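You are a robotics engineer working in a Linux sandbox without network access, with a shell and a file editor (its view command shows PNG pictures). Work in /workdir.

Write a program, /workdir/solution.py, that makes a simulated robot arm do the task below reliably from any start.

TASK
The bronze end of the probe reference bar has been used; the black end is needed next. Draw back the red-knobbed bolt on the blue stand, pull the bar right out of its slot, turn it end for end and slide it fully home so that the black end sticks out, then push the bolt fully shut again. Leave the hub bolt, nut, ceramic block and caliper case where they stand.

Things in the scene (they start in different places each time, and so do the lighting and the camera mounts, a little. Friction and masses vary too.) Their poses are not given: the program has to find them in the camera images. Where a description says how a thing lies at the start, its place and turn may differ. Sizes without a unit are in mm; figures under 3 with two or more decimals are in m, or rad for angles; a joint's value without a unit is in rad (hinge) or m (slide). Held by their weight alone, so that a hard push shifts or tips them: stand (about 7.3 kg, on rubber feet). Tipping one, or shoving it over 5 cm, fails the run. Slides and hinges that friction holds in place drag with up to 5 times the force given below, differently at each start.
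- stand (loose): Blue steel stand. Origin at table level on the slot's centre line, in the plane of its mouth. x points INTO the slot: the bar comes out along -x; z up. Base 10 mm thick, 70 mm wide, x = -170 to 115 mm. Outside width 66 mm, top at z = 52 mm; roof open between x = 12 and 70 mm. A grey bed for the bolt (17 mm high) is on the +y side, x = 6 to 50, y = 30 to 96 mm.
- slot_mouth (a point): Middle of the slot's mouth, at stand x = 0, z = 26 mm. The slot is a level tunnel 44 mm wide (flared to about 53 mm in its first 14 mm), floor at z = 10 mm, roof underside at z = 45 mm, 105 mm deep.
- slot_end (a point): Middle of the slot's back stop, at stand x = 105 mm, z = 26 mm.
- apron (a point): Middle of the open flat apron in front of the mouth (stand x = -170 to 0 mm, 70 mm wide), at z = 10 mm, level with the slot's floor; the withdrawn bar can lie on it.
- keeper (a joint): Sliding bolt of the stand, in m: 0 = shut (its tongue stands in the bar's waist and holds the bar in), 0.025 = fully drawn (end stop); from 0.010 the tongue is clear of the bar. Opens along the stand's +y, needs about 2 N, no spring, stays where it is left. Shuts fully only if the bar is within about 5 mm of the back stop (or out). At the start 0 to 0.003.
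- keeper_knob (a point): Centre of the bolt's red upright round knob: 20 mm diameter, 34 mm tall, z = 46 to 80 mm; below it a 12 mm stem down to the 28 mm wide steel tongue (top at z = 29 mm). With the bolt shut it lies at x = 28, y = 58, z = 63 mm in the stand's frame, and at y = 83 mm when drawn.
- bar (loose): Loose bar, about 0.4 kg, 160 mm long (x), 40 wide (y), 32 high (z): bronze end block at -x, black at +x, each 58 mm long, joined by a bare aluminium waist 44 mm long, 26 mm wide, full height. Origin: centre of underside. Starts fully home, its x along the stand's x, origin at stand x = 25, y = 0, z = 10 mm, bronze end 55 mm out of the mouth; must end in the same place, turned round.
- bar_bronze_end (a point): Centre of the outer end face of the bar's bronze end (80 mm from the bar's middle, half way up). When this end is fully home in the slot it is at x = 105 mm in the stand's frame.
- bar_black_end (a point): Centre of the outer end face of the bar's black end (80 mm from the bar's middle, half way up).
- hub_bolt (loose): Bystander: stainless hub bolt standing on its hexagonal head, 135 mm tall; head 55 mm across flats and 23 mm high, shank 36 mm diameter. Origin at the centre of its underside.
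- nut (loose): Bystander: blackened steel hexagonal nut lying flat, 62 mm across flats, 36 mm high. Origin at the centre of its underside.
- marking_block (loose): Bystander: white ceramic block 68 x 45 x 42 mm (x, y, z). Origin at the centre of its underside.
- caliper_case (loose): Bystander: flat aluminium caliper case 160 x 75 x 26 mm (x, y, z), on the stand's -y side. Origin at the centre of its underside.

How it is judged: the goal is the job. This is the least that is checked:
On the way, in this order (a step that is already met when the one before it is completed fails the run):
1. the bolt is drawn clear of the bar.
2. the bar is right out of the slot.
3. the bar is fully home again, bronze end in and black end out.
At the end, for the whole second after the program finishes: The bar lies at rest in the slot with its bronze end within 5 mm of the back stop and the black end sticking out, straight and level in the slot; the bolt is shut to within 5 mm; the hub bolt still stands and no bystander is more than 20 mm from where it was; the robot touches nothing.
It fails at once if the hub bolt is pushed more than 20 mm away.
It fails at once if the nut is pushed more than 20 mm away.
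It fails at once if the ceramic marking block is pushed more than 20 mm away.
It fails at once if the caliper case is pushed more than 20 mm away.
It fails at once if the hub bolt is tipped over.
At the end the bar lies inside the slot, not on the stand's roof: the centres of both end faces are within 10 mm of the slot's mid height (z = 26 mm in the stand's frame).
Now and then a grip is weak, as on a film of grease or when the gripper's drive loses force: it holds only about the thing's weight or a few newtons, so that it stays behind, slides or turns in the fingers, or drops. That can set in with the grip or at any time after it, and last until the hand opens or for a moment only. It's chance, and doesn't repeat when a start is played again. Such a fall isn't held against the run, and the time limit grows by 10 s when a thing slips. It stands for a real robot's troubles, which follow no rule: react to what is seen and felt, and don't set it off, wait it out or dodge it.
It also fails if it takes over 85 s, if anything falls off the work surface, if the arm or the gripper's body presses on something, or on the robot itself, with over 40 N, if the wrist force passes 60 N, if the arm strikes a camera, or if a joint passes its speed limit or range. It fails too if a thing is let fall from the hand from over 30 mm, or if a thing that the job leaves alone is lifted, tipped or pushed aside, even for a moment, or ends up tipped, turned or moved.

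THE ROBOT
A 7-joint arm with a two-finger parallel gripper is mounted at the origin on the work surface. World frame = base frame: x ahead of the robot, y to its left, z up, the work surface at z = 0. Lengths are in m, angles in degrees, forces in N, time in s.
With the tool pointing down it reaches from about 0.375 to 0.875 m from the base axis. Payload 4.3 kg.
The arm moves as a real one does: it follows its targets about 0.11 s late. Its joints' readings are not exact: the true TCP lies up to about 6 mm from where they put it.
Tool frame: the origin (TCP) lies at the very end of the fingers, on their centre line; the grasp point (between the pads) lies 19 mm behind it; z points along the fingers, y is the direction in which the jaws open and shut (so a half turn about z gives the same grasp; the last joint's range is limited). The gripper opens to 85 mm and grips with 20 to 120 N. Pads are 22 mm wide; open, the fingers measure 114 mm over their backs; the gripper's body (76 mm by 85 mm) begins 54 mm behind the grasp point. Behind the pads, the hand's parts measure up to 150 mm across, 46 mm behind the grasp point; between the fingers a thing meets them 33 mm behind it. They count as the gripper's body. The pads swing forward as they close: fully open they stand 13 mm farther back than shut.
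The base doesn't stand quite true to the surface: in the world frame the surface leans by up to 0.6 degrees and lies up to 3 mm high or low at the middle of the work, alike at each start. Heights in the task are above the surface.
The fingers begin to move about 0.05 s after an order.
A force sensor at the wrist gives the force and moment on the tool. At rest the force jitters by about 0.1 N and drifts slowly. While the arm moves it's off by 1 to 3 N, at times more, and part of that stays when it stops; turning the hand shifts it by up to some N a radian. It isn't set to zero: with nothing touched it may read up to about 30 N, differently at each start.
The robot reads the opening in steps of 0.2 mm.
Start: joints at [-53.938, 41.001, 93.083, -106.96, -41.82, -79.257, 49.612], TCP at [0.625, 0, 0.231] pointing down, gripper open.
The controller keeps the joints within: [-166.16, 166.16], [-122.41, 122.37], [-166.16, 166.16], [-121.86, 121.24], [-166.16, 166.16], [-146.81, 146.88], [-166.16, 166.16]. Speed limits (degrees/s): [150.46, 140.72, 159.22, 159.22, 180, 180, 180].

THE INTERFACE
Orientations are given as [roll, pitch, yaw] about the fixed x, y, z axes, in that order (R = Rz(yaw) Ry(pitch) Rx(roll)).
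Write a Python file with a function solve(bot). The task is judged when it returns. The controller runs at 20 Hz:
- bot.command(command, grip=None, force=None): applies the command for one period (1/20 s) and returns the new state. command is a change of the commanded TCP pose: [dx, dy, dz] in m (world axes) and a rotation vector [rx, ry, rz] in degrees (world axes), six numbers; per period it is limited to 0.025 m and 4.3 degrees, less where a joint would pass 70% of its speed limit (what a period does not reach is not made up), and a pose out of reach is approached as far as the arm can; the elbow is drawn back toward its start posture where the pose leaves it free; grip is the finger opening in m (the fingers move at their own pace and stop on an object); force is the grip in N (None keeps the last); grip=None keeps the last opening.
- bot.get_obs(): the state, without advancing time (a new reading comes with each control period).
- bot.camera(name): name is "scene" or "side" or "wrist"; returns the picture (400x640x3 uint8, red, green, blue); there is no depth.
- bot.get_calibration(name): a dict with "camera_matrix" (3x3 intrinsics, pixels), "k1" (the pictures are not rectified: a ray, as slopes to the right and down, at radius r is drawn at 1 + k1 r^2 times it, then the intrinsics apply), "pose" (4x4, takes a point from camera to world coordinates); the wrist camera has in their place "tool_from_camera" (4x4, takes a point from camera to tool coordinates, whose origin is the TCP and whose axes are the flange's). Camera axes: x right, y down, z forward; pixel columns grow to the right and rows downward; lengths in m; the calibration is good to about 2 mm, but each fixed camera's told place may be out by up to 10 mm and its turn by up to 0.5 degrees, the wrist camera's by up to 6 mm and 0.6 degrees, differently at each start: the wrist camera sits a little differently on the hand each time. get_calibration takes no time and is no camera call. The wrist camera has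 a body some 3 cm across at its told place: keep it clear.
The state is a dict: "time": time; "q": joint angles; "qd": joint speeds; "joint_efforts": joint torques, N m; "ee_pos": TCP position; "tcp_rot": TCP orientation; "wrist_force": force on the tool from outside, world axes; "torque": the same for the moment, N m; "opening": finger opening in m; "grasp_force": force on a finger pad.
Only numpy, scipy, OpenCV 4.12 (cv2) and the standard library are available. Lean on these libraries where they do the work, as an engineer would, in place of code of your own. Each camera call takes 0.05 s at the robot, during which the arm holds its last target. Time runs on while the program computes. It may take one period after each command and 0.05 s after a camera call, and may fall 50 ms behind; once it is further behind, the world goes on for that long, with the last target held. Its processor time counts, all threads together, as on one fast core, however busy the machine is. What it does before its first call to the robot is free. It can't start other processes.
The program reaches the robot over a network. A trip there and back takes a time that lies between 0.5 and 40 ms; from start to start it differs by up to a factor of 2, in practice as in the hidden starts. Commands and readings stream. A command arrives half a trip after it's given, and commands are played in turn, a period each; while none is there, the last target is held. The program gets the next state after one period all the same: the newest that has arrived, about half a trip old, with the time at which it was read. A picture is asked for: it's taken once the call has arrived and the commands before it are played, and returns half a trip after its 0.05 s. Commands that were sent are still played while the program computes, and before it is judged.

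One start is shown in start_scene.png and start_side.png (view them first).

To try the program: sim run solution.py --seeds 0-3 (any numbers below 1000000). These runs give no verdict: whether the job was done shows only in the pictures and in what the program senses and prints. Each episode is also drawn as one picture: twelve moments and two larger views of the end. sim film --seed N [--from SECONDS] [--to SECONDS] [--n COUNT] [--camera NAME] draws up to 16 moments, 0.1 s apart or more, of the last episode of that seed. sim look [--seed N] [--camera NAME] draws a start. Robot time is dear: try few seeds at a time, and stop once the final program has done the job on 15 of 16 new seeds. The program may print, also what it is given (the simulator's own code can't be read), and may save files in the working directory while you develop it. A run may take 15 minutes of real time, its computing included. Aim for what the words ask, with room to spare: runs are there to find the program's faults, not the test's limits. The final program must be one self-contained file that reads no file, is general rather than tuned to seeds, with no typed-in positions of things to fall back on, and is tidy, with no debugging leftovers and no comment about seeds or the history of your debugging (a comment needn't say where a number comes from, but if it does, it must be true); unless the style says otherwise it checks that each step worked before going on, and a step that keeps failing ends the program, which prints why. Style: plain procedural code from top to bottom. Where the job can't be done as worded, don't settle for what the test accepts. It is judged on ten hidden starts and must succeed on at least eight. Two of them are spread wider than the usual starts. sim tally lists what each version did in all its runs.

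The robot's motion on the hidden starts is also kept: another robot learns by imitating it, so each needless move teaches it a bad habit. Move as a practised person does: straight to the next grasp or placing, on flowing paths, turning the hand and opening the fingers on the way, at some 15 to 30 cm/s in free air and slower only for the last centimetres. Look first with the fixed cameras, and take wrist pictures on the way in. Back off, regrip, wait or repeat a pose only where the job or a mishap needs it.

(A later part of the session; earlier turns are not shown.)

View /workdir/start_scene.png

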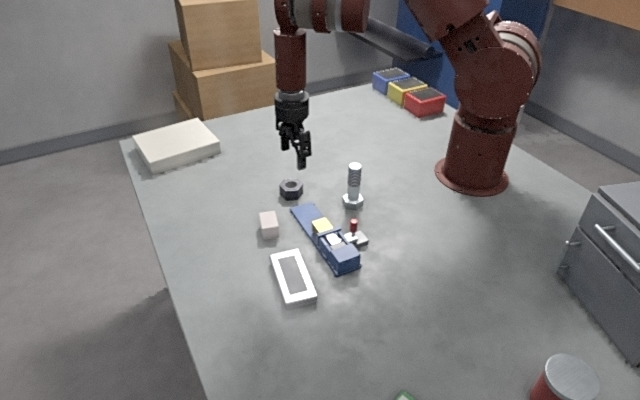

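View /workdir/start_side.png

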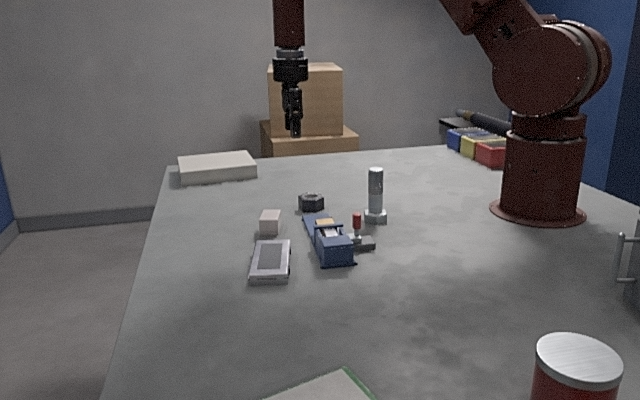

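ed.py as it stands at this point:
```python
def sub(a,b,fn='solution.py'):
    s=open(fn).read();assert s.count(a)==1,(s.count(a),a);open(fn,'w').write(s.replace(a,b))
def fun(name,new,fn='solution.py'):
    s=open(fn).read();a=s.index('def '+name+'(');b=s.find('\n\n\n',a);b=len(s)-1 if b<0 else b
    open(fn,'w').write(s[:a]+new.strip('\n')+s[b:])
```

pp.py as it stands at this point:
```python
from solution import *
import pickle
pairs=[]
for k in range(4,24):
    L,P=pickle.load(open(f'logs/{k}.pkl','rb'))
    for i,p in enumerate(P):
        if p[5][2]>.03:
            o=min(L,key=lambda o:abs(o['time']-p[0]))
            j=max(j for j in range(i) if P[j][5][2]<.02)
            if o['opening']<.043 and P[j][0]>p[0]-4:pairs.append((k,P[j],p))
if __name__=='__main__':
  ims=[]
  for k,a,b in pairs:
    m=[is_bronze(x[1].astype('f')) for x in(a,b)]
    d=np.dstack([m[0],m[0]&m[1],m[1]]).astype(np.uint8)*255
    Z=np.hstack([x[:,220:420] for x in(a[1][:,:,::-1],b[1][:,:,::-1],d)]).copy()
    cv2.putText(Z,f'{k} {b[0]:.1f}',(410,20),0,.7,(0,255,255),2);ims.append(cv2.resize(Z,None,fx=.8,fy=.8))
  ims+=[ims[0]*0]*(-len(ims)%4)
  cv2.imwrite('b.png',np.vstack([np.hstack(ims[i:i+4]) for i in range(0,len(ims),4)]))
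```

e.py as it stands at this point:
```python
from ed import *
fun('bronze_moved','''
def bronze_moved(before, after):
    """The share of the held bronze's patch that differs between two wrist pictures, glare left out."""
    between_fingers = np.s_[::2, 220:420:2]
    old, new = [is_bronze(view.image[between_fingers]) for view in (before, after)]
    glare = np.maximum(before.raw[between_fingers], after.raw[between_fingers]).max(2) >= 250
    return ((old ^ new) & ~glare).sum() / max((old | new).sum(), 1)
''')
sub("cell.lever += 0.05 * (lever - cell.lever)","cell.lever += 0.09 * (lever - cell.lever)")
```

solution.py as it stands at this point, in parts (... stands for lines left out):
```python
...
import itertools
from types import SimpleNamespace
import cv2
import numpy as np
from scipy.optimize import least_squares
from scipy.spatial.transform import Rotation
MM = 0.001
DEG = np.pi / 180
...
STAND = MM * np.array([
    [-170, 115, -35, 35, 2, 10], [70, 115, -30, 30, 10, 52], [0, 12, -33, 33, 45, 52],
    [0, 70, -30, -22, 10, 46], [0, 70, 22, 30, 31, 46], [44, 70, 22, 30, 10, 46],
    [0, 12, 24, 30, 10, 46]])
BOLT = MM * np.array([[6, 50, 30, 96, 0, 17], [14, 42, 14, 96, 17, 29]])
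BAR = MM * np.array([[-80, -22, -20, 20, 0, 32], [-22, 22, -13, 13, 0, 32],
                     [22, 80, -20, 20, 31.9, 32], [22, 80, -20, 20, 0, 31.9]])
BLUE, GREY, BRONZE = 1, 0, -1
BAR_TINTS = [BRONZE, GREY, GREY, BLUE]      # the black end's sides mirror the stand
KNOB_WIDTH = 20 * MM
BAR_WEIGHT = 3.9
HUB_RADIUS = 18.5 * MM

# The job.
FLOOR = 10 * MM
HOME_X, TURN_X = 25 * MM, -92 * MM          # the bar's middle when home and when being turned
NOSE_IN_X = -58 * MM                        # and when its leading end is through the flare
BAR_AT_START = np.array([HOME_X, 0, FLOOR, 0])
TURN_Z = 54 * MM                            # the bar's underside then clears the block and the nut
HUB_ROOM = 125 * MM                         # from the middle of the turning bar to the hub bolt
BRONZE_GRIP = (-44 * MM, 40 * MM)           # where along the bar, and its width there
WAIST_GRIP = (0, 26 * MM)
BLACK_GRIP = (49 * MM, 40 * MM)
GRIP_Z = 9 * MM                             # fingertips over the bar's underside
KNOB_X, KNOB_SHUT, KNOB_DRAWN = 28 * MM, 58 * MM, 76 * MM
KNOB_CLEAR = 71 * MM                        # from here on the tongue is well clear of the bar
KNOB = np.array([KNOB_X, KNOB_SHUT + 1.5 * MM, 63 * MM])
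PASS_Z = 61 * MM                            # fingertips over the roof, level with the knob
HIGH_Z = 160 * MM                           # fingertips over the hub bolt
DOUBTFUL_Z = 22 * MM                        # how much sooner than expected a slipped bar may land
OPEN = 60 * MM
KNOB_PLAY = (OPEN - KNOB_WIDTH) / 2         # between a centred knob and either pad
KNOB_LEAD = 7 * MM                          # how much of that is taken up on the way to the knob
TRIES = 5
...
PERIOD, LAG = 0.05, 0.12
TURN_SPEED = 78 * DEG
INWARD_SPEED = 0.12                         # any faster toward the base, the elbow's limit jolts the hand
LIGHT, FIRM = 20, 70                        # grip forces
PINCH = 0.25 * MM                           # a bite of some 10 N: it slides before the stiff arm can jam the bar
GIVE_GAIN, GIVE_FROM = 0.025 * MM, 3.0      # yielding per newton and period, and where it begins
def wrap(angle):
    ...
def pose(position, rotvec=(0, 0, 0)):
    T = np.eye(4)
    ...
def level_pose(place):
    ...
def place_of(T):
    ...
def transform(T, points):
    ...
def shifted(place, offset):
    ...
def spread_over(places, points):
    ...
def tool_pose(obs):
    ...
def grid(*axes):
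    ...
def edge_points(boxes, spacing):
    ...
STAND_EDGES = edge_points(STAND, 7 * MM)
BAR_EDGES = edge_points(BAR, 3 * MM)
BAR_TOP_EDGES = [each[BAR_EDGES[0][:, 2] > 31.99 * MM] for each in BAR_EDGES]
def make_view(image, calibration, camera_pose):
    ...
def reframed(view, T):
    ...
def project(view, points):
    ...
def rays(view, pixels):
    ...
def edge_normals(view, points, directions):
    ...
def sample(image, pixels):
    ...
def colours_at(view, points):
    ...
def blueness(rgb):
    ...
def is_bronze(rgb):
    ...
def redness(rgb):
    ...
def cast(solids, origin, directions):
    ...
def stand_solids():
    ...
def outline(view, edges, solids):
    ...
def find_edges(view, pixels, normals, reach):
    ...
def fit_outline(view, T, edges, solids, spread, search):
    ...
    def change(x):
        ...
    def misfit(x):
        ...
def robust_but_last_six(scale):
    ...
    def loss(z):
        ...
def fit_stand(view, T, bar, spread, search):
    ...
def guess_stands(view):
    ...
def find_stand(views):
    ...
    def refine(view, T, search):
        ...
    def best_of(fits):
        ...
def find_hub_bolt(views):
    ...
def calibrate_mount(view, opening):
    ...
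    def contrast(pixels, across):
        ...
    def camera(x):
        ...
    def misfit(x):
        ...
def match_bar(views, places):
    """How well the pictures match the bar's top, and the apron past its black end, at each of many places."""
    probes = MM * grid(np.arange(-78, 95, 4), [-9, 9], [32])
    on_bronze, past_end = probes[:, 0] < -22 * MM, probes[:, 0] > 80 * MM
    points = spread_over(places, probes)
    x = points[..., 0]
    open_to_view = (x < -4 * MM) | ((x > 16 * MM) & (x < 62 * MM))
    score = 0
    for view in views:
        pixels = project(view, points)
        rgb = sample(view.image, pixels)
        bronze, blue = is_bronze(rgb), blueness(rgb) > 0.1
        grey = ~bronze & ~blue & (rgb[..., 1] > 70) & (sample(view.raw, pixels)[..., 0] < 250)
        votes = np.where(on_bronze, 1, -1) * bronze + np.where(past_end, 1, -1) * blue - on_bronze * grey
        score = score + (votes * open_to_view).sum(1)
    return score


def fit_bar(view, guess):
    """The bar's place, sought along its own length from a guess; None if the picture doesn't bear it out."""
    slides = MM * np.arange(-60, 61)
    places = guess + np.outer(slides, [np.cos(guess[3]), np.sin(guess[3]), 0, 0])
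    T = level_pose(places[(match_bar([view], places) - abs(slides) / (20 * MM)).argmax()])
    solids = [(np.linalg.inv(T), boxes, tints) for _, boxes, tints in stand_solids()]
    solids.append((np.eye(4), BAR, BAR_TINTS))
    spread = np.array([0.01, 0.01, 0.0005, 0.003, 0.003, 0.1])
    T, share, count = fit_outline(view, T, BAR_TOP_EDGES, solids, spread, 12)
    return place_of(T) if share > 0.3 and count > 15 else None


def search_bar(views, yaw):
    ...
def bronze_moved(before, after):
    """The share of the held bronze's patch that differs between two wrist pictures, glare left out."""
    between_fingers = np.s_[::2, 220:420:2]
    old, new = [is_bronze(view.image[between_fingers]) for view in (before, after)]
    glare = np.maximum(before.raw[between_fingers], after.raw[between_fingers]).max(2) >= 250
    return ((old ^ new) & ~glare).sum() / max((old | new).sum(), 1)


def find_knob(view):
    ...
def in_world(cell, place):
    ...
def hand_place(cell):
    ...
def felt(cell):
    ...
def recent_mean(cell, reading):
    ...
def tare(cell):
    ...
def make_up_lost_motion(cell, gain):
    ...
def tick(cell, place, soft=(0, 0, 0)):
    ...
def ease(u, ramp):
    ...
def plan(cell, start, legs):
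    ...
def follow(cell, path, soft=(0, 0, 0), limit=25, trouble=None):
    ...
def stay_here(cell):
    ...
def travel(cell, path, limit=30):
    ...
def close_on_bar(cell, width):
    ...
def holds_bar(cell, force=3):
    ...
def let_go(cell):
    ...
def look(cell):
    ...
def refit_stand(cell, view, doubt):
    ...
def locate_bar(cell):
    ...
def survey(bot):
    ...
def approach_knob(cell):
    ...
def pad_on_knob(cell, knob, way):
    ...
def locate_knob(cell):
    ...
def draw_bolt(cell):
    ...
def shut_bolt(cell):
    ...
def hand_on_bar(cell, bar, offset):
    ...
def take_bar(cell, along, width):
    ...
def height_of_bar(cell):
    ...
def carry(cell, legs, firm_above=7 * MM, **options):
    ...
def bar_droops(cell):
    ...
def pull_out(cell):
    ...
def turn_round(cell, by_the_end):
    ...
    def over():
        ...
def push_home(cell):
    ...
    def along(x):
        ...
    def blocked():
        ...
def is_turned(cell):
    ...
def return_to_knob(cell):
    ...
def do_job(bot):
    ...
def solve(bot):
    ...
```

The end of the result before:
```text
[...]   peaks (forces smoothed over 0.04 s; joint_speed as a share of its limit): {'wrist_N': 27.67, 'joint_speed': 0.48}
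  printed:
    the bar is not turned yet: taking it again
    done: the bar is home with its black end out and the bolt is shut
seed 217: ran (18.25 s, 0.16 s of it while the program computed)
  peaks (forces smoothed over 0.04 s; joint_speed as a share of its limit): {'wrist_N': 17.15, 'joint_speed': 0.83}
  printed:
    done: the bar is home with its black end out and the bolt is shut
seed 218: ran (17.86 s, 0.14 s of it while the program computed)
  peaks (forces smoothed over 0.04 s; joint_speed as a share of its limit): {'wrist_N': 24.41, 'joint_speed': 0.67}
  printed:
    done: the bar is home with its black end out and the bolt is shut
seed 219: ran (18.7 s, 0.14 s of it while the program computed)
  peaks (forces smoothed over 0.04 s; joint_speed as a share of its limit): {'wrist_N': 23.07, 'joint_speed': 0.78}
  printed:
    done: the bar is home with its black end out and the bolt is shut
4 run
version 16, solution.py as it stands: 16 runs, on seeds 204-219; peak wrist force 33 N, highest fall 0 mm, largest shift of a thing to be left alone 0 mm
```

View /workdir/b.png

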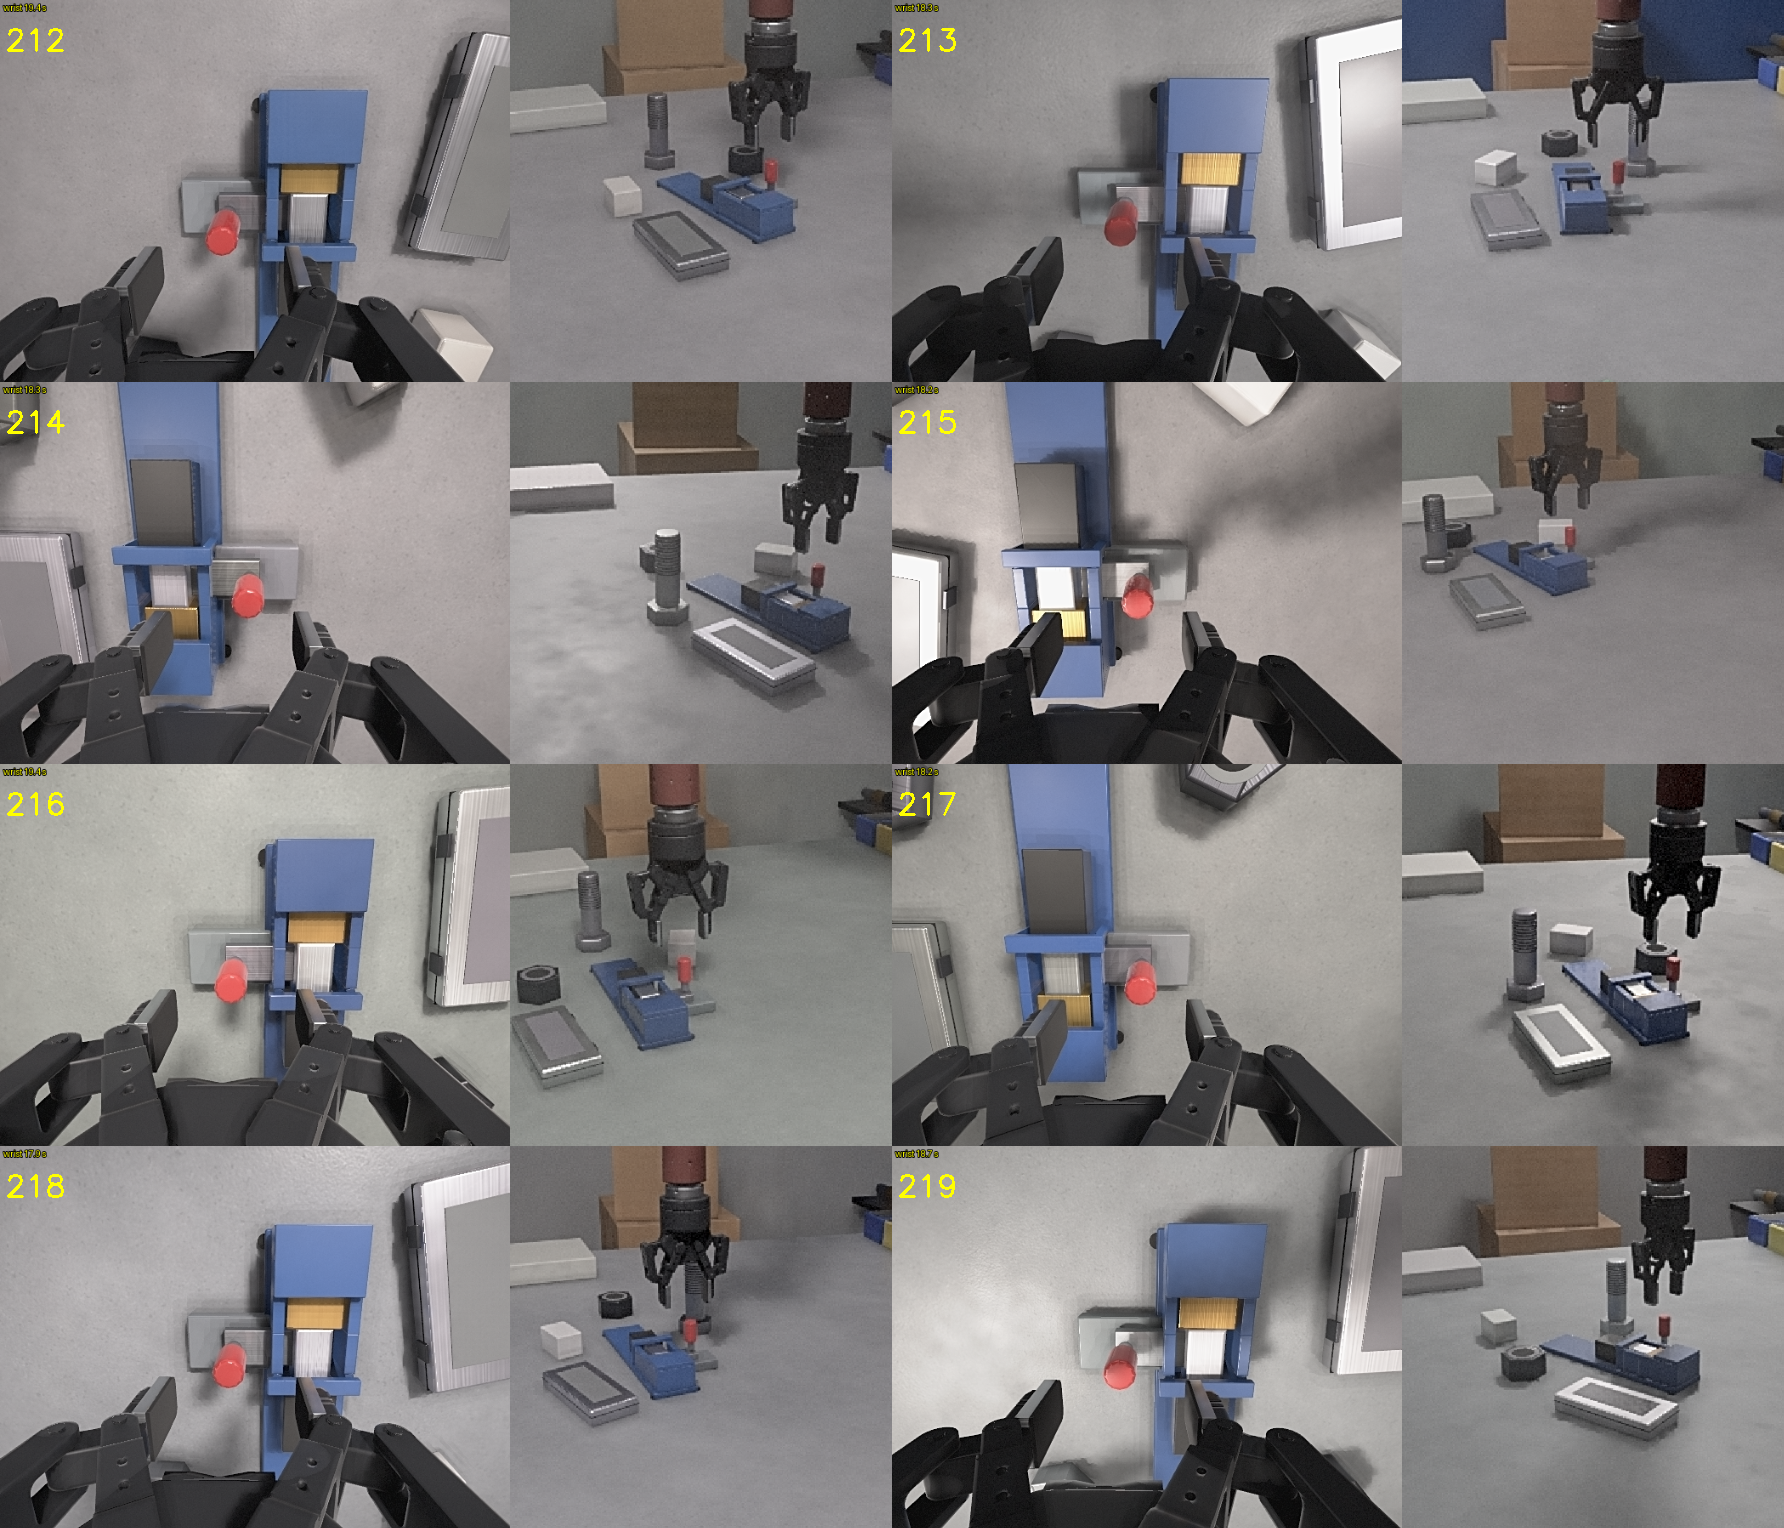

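```bash
cd /workdir; sim film --seed 212 --from 4.4 --to 8.2 --n 16 --camera wrist; sim film --seed 216 --from 4.4 --to 8.2 --n 16 --camera wrist; python3 -c "
import cv2,glob,numpy as np
cv2.imwrite('b.png',np.vstack([cv2.imread(sorted(glob.glob(f'pics/part_*_{s}.png'))[-1]) for s in(212,216)]))"
```

View /workdir/b.png

```text
picture: /workdir/pics/part_3_212.png
picture: /workdir/pics/part_4_216.png
```

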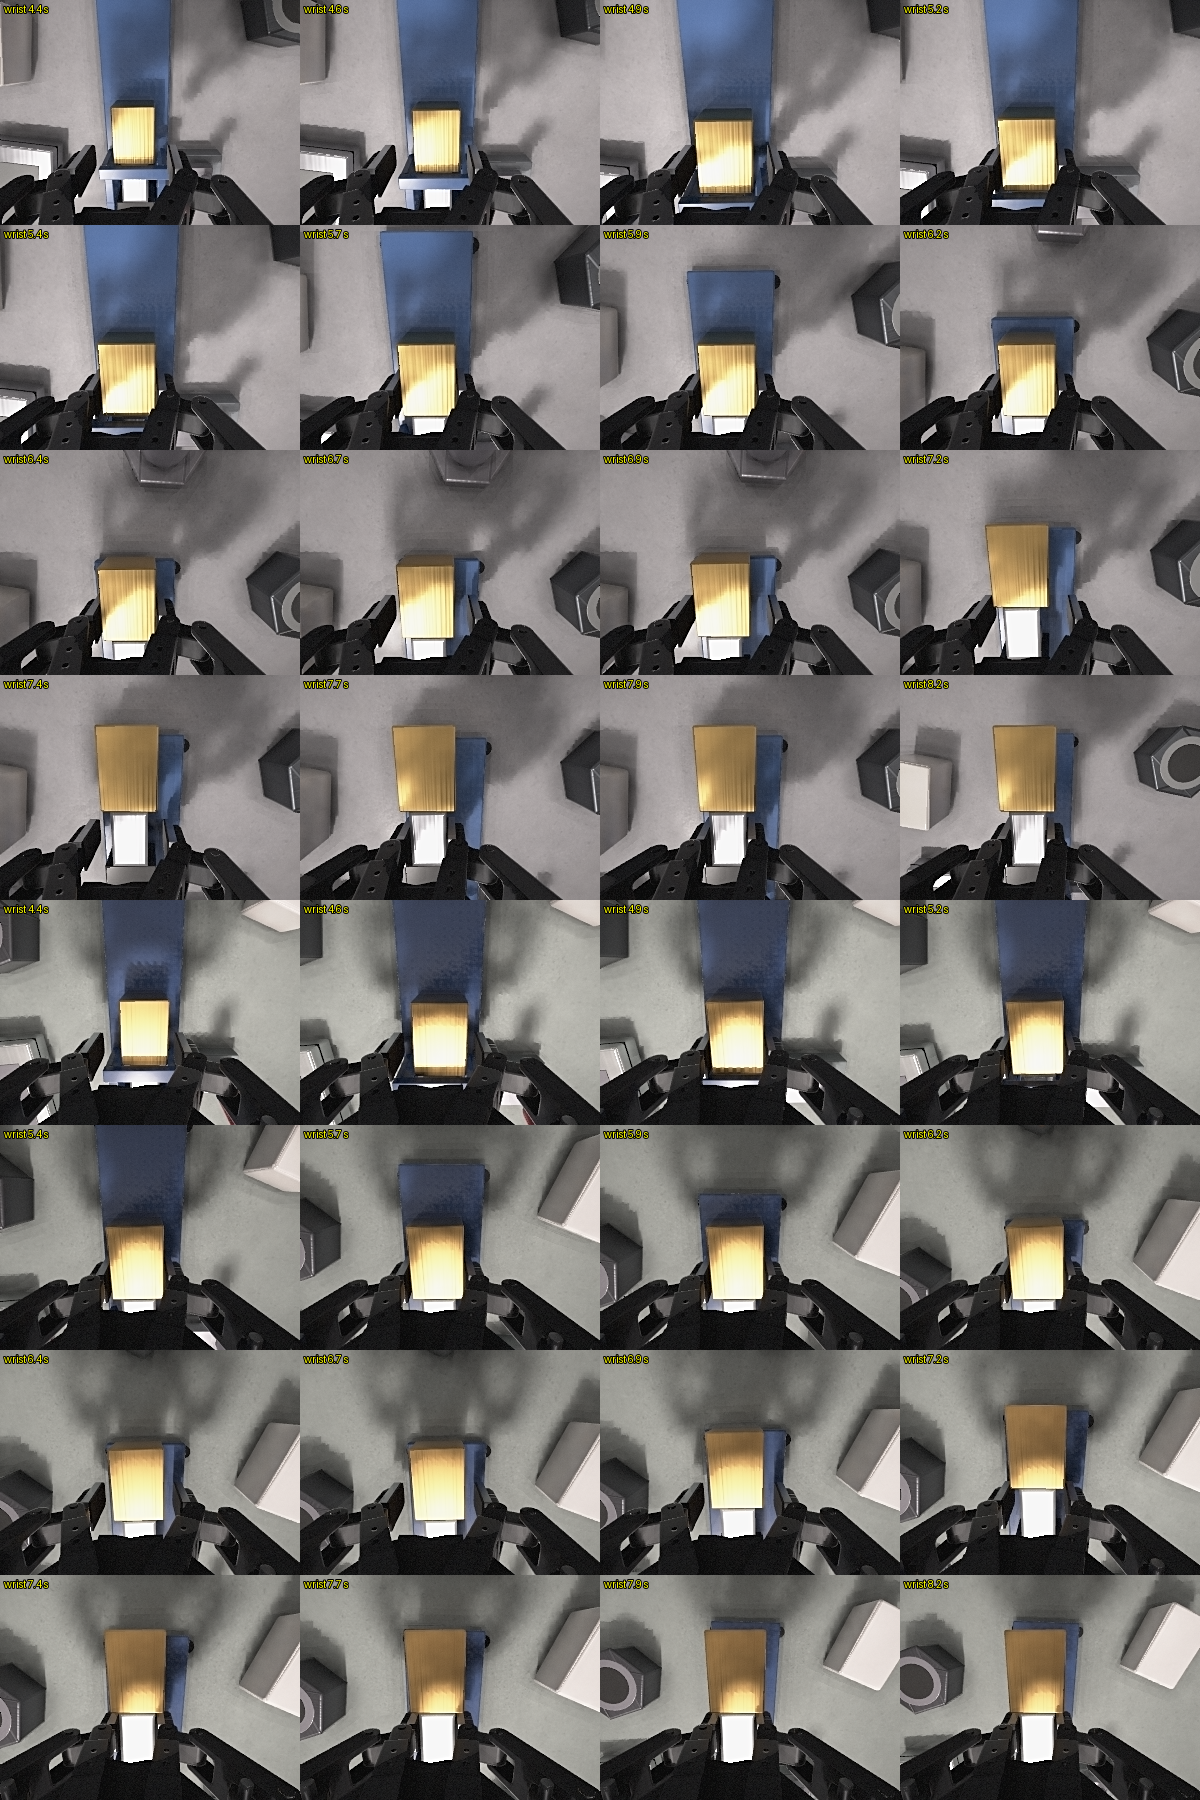

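```bash
cd /workdir; cp solution.py v16.py; sed -i "s/if n=='look':_P.append((c.obs\['time'\],np.clip(r.image,0,255).astype(np.uint8),r.K,r.k1,r.T,c.bar.copy()))/if n=='look':_P.append((c.obs['time'],np.clip(r.image,0,255).astype(np.uint8),r.K,r.k1,r.T,c.bar.copy()));_V.append(r)\n        if n=='fit_bar':_F.append((c.obs['time'],a[0],a[1],r))/; s/^_L=\[\];/_V=[];_F=[];_L=[];/; s/k=len(os.listdir('\/workdir\/logs'));/k=len(os.listdir('\/workdir\/logs'));pickle.dump((_V,_F),open(f'\/workdir\/v{k}.pkl','wb'));/" wrap.txt
(cat solution.py wrap.txt; echo '
def turn_round(cell,by_the_end): raise RuntimeError("enough")') > dev.py; sim run dev.py --seeds 212,216 | grep -v drawn
```

```text
seed 212: ran (8.89 s, 0.07 s of it while the program computed)
  peaks (forces smoothed over 0.04 s; joint_speed as a share of its limit): {'wrist_N': 14.02, 'joint_speed': 0.76}
  printed:
    stand [540.   64.4   0.6 110.8] pivot [-92.   0.] turn 180 yaw0 -69
    3.44 find_knob 74.2 hand [  27.5   95.7   62.8 -180.1] F [-5.8 -6.4  4.7] open 59.9 3N
    5.04 close_on_bar True hand [ -17.5   -0.2   16.9 -179.9] F [ 0.  -0.1 -3. ] open 40.0 7N
    6.41 fit_bar [-100.6   -1.1   12.5   -0.2] hand [-136.1   -2.1   18.9 -180. ] F [ 0.2  0.9 -2.5] open 40.0 7N
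    6.41 pull_out False hand [-136.1   -2.1   18.9 -180. ] F [ 0.2  0.9 -2.5] open 40.0 7N
    6.67 fit_bar [-96.3  -4.6  12.    0.3] hand [-134.2   -3.5   18.3 -179.8] F [0.3 0.2 0.7] open 59.9 0N
    the bar is not turned yet: taking it again
    7.58 close_on_bar True hand [ -94.7   -8.5   20.  -179.5] F [-0.4  0.1 -0.8] open 25.9 8N
    stopped: enough
    log 25 maxF (10, 3.64) maxqd (0.77, 1.4) q7 50 103
seed 216: ran (8.66 s, 0.06 s of it while the program computed)
  peaks (forces smoothed over 0.04 s; joint_speed as a share of its limit): {'wrist_N': 7.44, 'joint_speed': 0.48}
  printed:
    stand [668.7 142.4   2.   97.5] pivot [-92.   0.] turn 180 yaw0 -82
    3.23 find_knob 74.8 hand [  30.7   96.    62.3 -180.2] F [-2.  -3.1 -0.2] open 59.9 2N
    4.83 close_on_bar True hand [ -14.9   -1.2   19.4 -179.8] F [ 0.3 -0.4 -2.9] open 40.2 16N
    6.19 fit_bar None hand [-131.9   -1.1   21.5 -180.2] F [-0.1 -0.9 -3.1] open 40.0 16N
    6.19 pull_out False hand [-131.9   -1.1   21.5 -180.2] F [-0.1 -0.9 -3.1] open 40.0 16N
    6.45 fit_bar [-105.1   -1.1   12.4    1.1] hand [-130.1   -2.4   22.5 -179.9] F [ 0.5 -0.6  0.4] open 59.9 0N
    the bar is not turned yet: taking it again
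    7.35 close_on_bar True hand [-101.7   -2.    19.3 -178.7] F [ 0.1  0.4 -0.5] open 25.9 7N
    stopped: enough
    log 24 maxF (7, 3.38) maxqd (0.48, 1.4) q7 50 150
2 run
```

```bash
cd /workdir; cat > fb.py <<'E'
from solution import *
import pickle
np.set_printoptions(precision=1,suppress=True,linewidth=220)
sh=lambda p:None if p is None else np.r_[np.array(p[:3])*1e3,p[3]/DEG]
ims=[]
for k in(24,25):
    V,F=pickle.load(open(f'v{k}.pkl','rb'))
    for t,v,g,r in F:
        slides=MM*np.arange(-20,21,2);pl=g+np.outer(slides,[np.cos(g[3]),np.sin(g[3]),0,0])
        print(k,t,sh(g),sh(r),sh(fit_bar(v,g)));print(match_bar([v],pl))
        Z=cv2.resize(v.raw[:,:,::-1],None,fx=2,fy=2);M=cv2.resize(np.dstack([blueness(v.image)>.1,v.raw[...,0]>=250,is_bronze(v.image)]).astype(np.uint8)*255,None,fx=2,fy=2)
        for b,c in((g,(0,255,0)),(r,(255,0,255))):
            if b is not None:
                for u in project(v,transform(level_pose(b),BAR_TOP_EDGES[0])):cv2.circle(Z,tuple(np.int32(u*2+1)),2,c,-1)
        ims.append(np.vstack([Z[200:,420:860],M[200:,420:860]]))
cv2.imwrite('b.png',np.hstack(ims))
E
python3 fb.py
```

View /workdir/b.png

```text
24 6.1917 [-91.9  -1.3  12.1  -0.2] None None
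[11 12 11 12 11 10 10  9  9  8  6  6  5  2  2 -2 -2 -6 -5 -8 -7]
24 6.45 [-92.   0.  12.   0.] [-105.1   -1.1   12.4    1.1] [-105.1   -1.1   12.4    1.1]
[ 16  16  16  16  16  14  14  12  12  12   8   9   4   7   0   3  -4  -1  -8  -3 -10]
25 6.4083 [-93.6  -2.1  12.   -0. ] [-100.6   -1.1   12.5   -0.2] [-100.6   -1.1   12.5   -0.2]
[14 15 16 17 17 17 17 14 15 14 15 13 11 11  7  7  3  3  0  0 -2]
25 6.675 [-92.   0.  12.   0.] [-96.3  -4.6  12.    0.3] [-96.3  -4.6  12.    0.3]
[ 8  5 11  8 13 10 12  9 11  9  8  7  5  4  2  1 -1 -2 -5 -5 -7]
```

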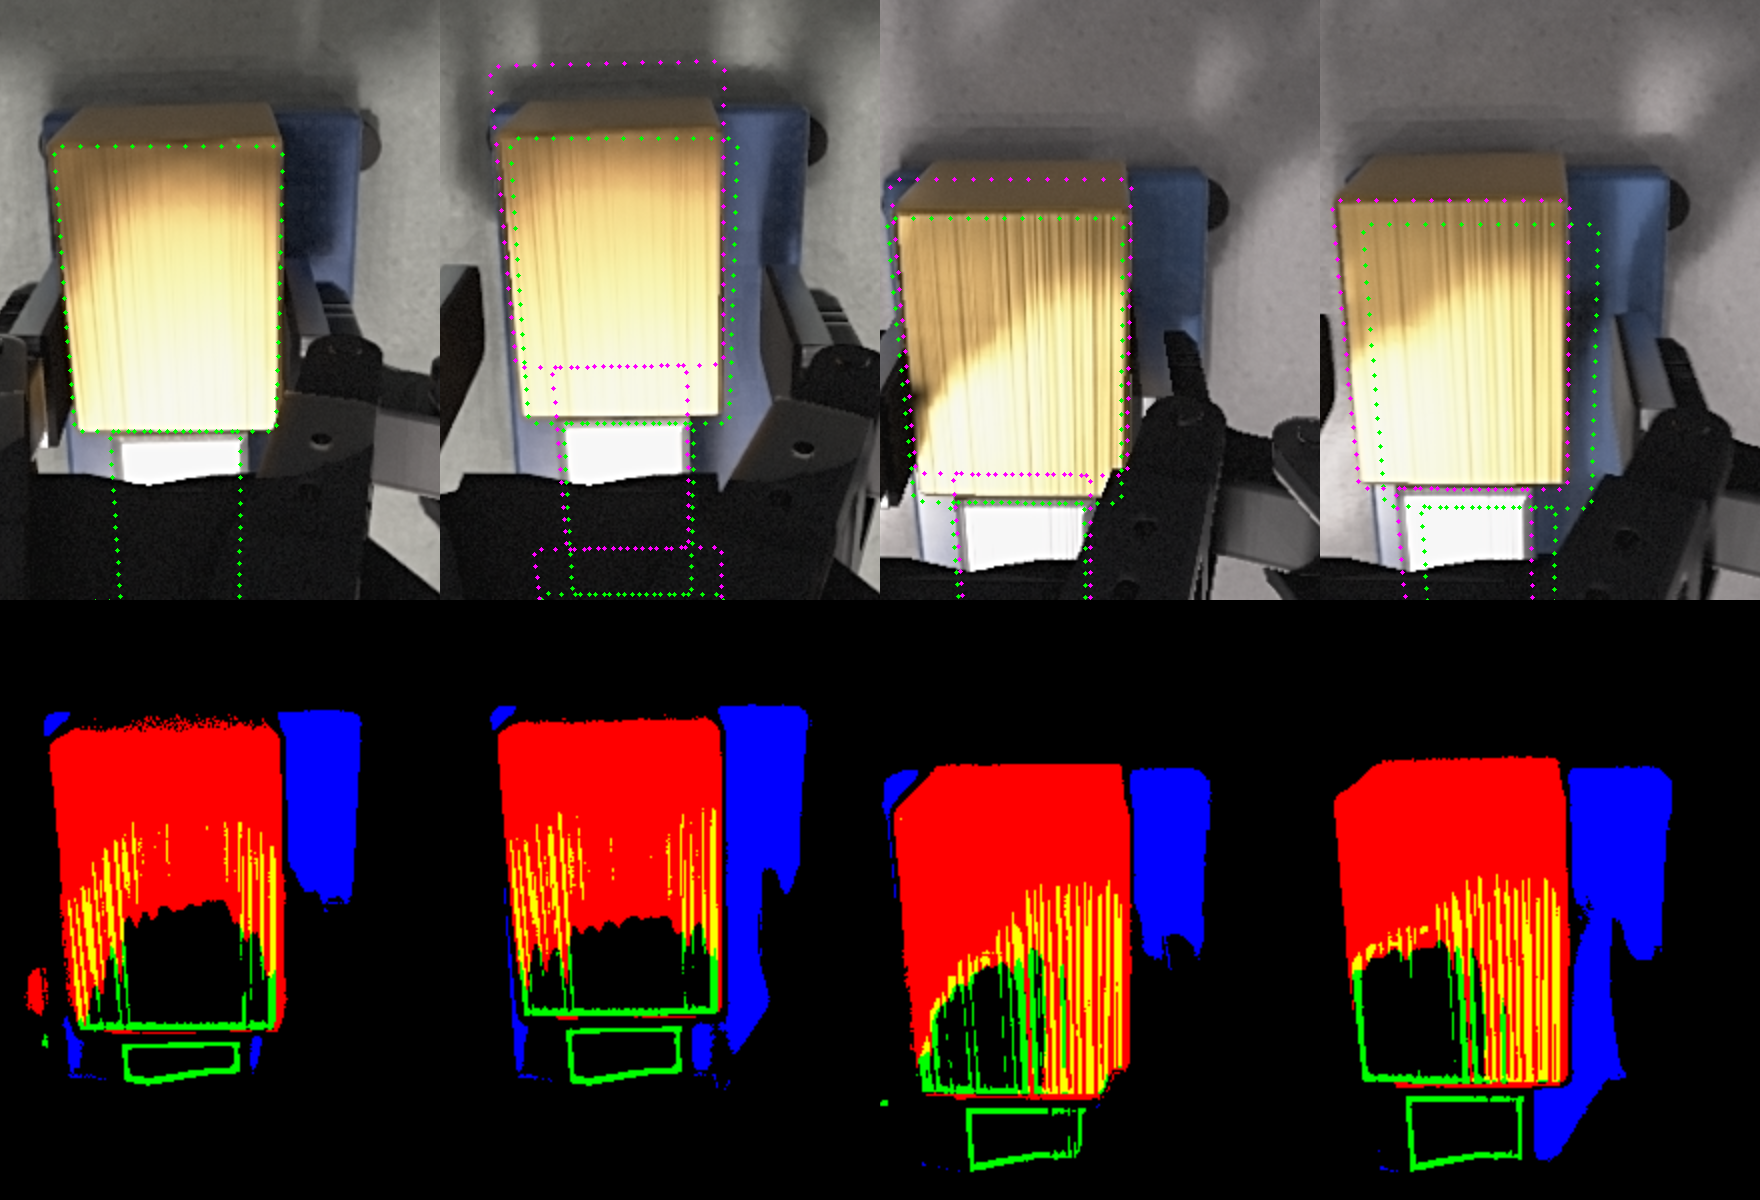

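```bash
cd /workdir; cat fin.py; python3 - <<'E'
import pickle,numpy as np
from solution import *
for k in(24,25):
    V,F=pickle.load(open(f'v{k}.pkl','rb'))
    for t,v,g,r in F[:1]:
        print(v.raw[200:330:8,300].tolist(), (v.image[300,300]/v.raw[300,300]))
E
sed -i 's/(sample(view.raw, pixels)\[..., 0\] < 250)/(sample(view.raw, pixels)[..., 0] < GLARE)/; s/\.max(2) >= 250/.max(2) >= GLARE/; s/^KNOB_WIDTH = 20 \* MM/GLARE = 230                                 # pixels this bright have lost their colour\nKNOB_WIDTH = 20 * MM/' solution.py; python3 fb.py
```

```text
from solution import *
import pickle,sys
for k in sys.argv[1:]:
    L,P=pickle.load(open(f'logs/{k}.pkl','rb'));out=[]
    for t,im,K,k1,T,bar in P[2:]:
        v=SimpleNamespace(image=im.astype('f'),raw=im,K=K,k1=k1,T=T)
        if bar[2]>.02:continue
        R=[fit_bar(v,shifted(bar,[d,.002,0])) for d in(0,-.02,.03)]
        out.append(f'{t:.1f}:{bar[0]*1e3:.0f}>'+'/'.join('-' if b is None else f'{b[0]*1e3:.0f}' for b in R))
    print(k,*out)
[[229, 187, 117], [243, 217, 138], [246, 231, 154], [246, 238, 164], [246, 241, 173], [247, 244, 181], [248, 246, 191], [248, 247, 200], [248, 248, 211], [248, 248, 218], [248, 248, 225], [248, 248, 231], [248, 248, 233], [248, 248, 233], [253, 250, 233], [200, 194, 191], [247, 247, 247]] [0.96934587 0.9762234  1.0199714 ]
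[[92, 75, 54], [164, 134, 88], [148, 115, 66], [143, 109, 58], [150, 114, 58], [171, 134, 68], [218, 195, 119], [247, 239, 172], [251, 248, 192], [253, 251, 201], [254, 252, 206], [255, 252, 207], [255, 252, 208], [254, 251, 206], [253, 249, 204], [252, 248, 203], [252, 247, 200]] [0.9936341 1.0289257 1.032075 ]
24 6.1917 [-91.9  -1.3  12.1  -0.2] None [-92.1  -0.4  13.5   0.6]
[13 15 15 17 17 17 17 17 17 17 15 15 14 11 12  9 10  6  7  4  5]
24 6.45 [-92.   0.  12.   0.] [-105.1   -1.1   12.4    1.1] [-92.9  -1.   12.5   1. ]
[16 16 18 18 20 18 20 18 20 20 18 18 14 16 12 14 10 12  7 10  5]
25 6.4083 [-93.6  -2.1  12.   -0. ] [-100.6   -1.1   12.5   -0.2] [-100.6   -1.1   12.5   -0.2]
[14 16 16 18 18 18 18 16 16 16 16 15 12 13 10 11  8  9  6  7  4]
25 6.675 [-92.   0.  12.   0.] [-96.3  -4.6  12.    0.3] [-96.2  -4.6  11.9   0.2]
[11  9 15 13 18 16 18 16 18 16 15 14 13 12 11 10  9  8  6  5  4]
```

```bash
cd /workdir; python3 fin.py 8 9 10 11 12 13 14 15 16 18 20 21 22 23 24 25 > f0.txt; cat > e.py <<'E'
from ed import *
sub("    probes = MM * grid(np.arange(-78, 95, 4), [-9, 9], [32])\n","    probes = MM * np.vstack([grid(np.arange(-78, 95, 4), [-9, 9], [32]), grid([-79], [-9, 9], [4, 12, 20])])\n")
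sub('''"""How well the pictures match the bar's top, and the apron past its black end, at each of many places."""''','''"""For each of many places, how well the bar's top, its bronze end face and the apron past it match."""''')
sub("abs(slides) / (20 * MM)","abs(slides) / (8 * MM)")
E
python3 e.py; python3 fb.py; python3 fin.py 8 9 10 11 12 13 14 15 16 18 20 21 22 23 24 25 > f1.txt; paste -d'\n' f0.txt f1.txt
```

```text
24 6.1917 [-91.9  -1.3  12.1  -0.2] None [-92.   -0.3  13.4   0.5]
[ 7  9  9 11 13 17 17 17 15 15 16 21 20 17 18 15 16 12 13 10 11]
24 6.45 [-92.   0.  12.   0.] [-105.1   -1.1   12.4    1.1] [-92.9  -0.9  12.5   1.1]
[10 10 12 12 16 18 20 18 17 18 18 24 20 22 18 20 16 18 13 16 11]
25 6.4083 [-93.6  -2.1  12.   -0. ] [-100.6   -1.1   12.5   -0.2] [-94.8  -1.1  12.6  -0.2]
[ 8 10 10 12 12 14 17 17 19 22 22 21 18 19 16 17 14 15 12 13 10]
25 6.675 [-92.   0.  12.   0.] [-96.3  -4.6  12.    0.3] [-96.2  -4.6  11.9   0.2]
[ 5  3  9  7 13 12 18 18 24 22 21 20 19 18 17 16 15 14 12 11 10]
8 6.3:-92>-86/-86/-86 6.6:-92>-86/-86/-86 7.5:-92>-87/-87/-87 8.4:-92>-90/-90/-90 10.2:-90>-89/-89/-89 13.7:-92>-90/-90/-90 15.2:-85>-86/-86/-86 20.8:25>25/25/25
8 6.3:-92>-86/-86/-86 6.6:-92>-86/-86/-86 7.5:-92>-87/-87/-87 8.4:-92>-90/-90/-90 10.2:-90>-89/-89/-89 13.7:-92>-90/-90/-90 15.2:-85>-86/-86/-86 20.8:25>25/25/25
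9 5.3:-3>5/5/5 7.3:-92>-93/-93/-93 10.4:-92>-89/-89/-89 11.3:-92>-92/-92/-92 17.0:25>23/23/23
9 5.3:-3>5/5/5 7.3:-92>-93/-93/-93 10.4:-92>-89/-89/-89 11.3:-92>-92/-92/-92 17.0:25>23/23/23
10 5.6:-24>-22/-22/-22 7.1:-50>-40/-40/-41 8.7:-92>-92/-92/-92 12.3:-92>-92/-92/-93 18.2:25>25/25/25
10 5.6:-24>-22/-22/-22 7.1:-50>-40/-40/-40 8.7:-92>-92/-92/-92 12.3:-92>-92/-92/-92 18.2:25>25/25/25
11 6.5:-92>-96/-96/-96 10.1:-92>-90/-90/-90 12.4:1>-60/-/-69 17.8:25>21/21/21
11 6.5:-92>-96/-96/-96 10.1:-92>-90/-90/-90 12.4:1>-60/-/-69 17.8:25>21/21/21
12 5.3:-10>-4/-4/-4 7.2:-92>-93/-93/-93 10.9:-92>-92/-92/-92 16.7:25>22/22/22
12 5.3:-10>-4/-4/-4 7.2:-92>-93/-93/-93 10.9:-92>-92/-92/-92 16.7:25>22/22/22
13 6.0:-92>-94/-94/-94 9.7:-92>-89/-89/-89 15.6:23>22/22/22
13 6.0:-92>-94/-94/-94 9.7:-92>-89/-89/-89 15.6:23>22/22/22
14 5.8:-92>-95/-95/-95 9.5:-92>-89/-89/-89 15.7:25>23/23/22
14 5.8:-92>-95/-95/-95 9.5:-92>-89/-89/-89 15.7:25>23/23/22
15 6.5:-92>-94/-94/-94 10.1:-92>-89/-88/-89 16.1:25>25/25/25
15 6.5:-92>-94/-94/-94 10.1:-92>-89/-89/-89 16.1:25>25/25/25
16 6.6:-92>-93/-93/-93 10.2:-92>-91/-91/-91 16.4:25>21/21/21
16 6.6:-92>-93/-93/-93 10.2:-92>-91/-91/-91 16.4:25>21/21/21
18 6.1:-92>-/-/- 6.4:-92>-/-/- 8.4:-92>-95/-95/-95 11.2:-92>-91/-91/-91 11.8:-91>-91/-91/-91
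18 6.1:-92>-/-/- 6.4:-92>-/-/- 8.4:-92>-95/-95/-95 11.2:-92>-91/-91/-91 11.8:-91>-91/-91/-91
20 6.0:-92>-94/-94/-94 8.1:-92>-87/-86/-87 9.8:-86>-86/-86/-86 12.7:-92>-95/-95/-95 16.5:25>-12/-12/-12 21.8:22>23/23/23
20 6.0:-92>-94/-94/-94 8.1:-92>-87/-87/-87 9.8:-86>-86/-86/-86 12.7:-92>-95/-95/-95 16.5:25>-12/-12/-12 21.8:22>23/23/23
21 6.2:-92>-94/-94/-94 8.4:-92>-85/-85/-85 13.1:-92>-93/-93/-93 16.6:25>-14/-14/-10 22.2:25>26/26/26
21 6.2:-92>-94/-94/-94 8.4:-92>-85/-85/-85 13.1:-92>-93/-93/-93 16.6:25>-15/-14/-15 22.2:25>26/26/26
22 6.0:-92>-94/-94/-94 8.1:-92>-86/-86/-86 12.6:-92>-92/-92/-92 16.0:25>-16/-16/-16 21.2:22>23/23/23
22 6.0:-92>-94/-94/-94 8.1:-92>-85/-85/-85 12.6:-92>-92/-92/- 16.0:25>-16/-/-16 21.2:22>23/23/23
23 6.5:-92>-95/-95/-95 10.5:-92>-90/-90/-90 13.3:-92>-89/-89/-89 19.7:25>25/25/25
23 6.5:-92>-95/-95/-95 10.5:-92>-90/-90/-90 13.3:-92>-89/-89/-89 19.7:25>25/25/25
24 6.2:-92>-92/-/-92 6.5:-92>-93/-93/-93
24 6.2:-92>-92/-92/-92 6.5:-92>-93/-93/-93
25 6.4:-92>-95/-97/-95 6.7:-92>-96/-96/-96
25 6.4:-92>-95/-95/-95 6.7:-92>-96/-96/-96
```

```bash
cd /workdir; cat > e.py <<'E'
from ed import *
fun('bronze_moved','''
def bronze_moved(before, after):
    """The share of the held bronze's patch that differs between two wrist pictures, its glare left out."""
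    between_fingers = np.s_[::2, 220:420:2]
    old, new = [is_bronze(view.image[between_fingers]) for view in (before, after)]
    changed = old ^ new
    for view, bronze in ((before, old), (after, new)):
        red, _, blue = np.moveaxis(view.raw[between_fingers].astype(int), -1, 0)
        changed &= bronze | (red < GLARE) | (red - blue < 8)
    return changed.sum() / max((old | new).sum(), 1)
''')
E
python3 e.py; python3 - <<'E'
from pp import *
for k,a,b in pairs:
    v=[SimpleNamespace(image=x[1].astype('f'),raw=x[1]) for x in(a,b)]
    print(k,round(b[0],1),round(bronze_moved(*v),3))
E
```

```text
4 7.1 0.036
7 6.8 0.029
7 8.5 0.294
8 8.0 0.469
9 8.0 0.026
18 9.7 0.142
18 13.4 0.481
19 8.2 0.479
20 7.8 0.073
20 10.5 0.056
21 8.2 0.51
22 7.8 0.074
23 9.0 0.066
```

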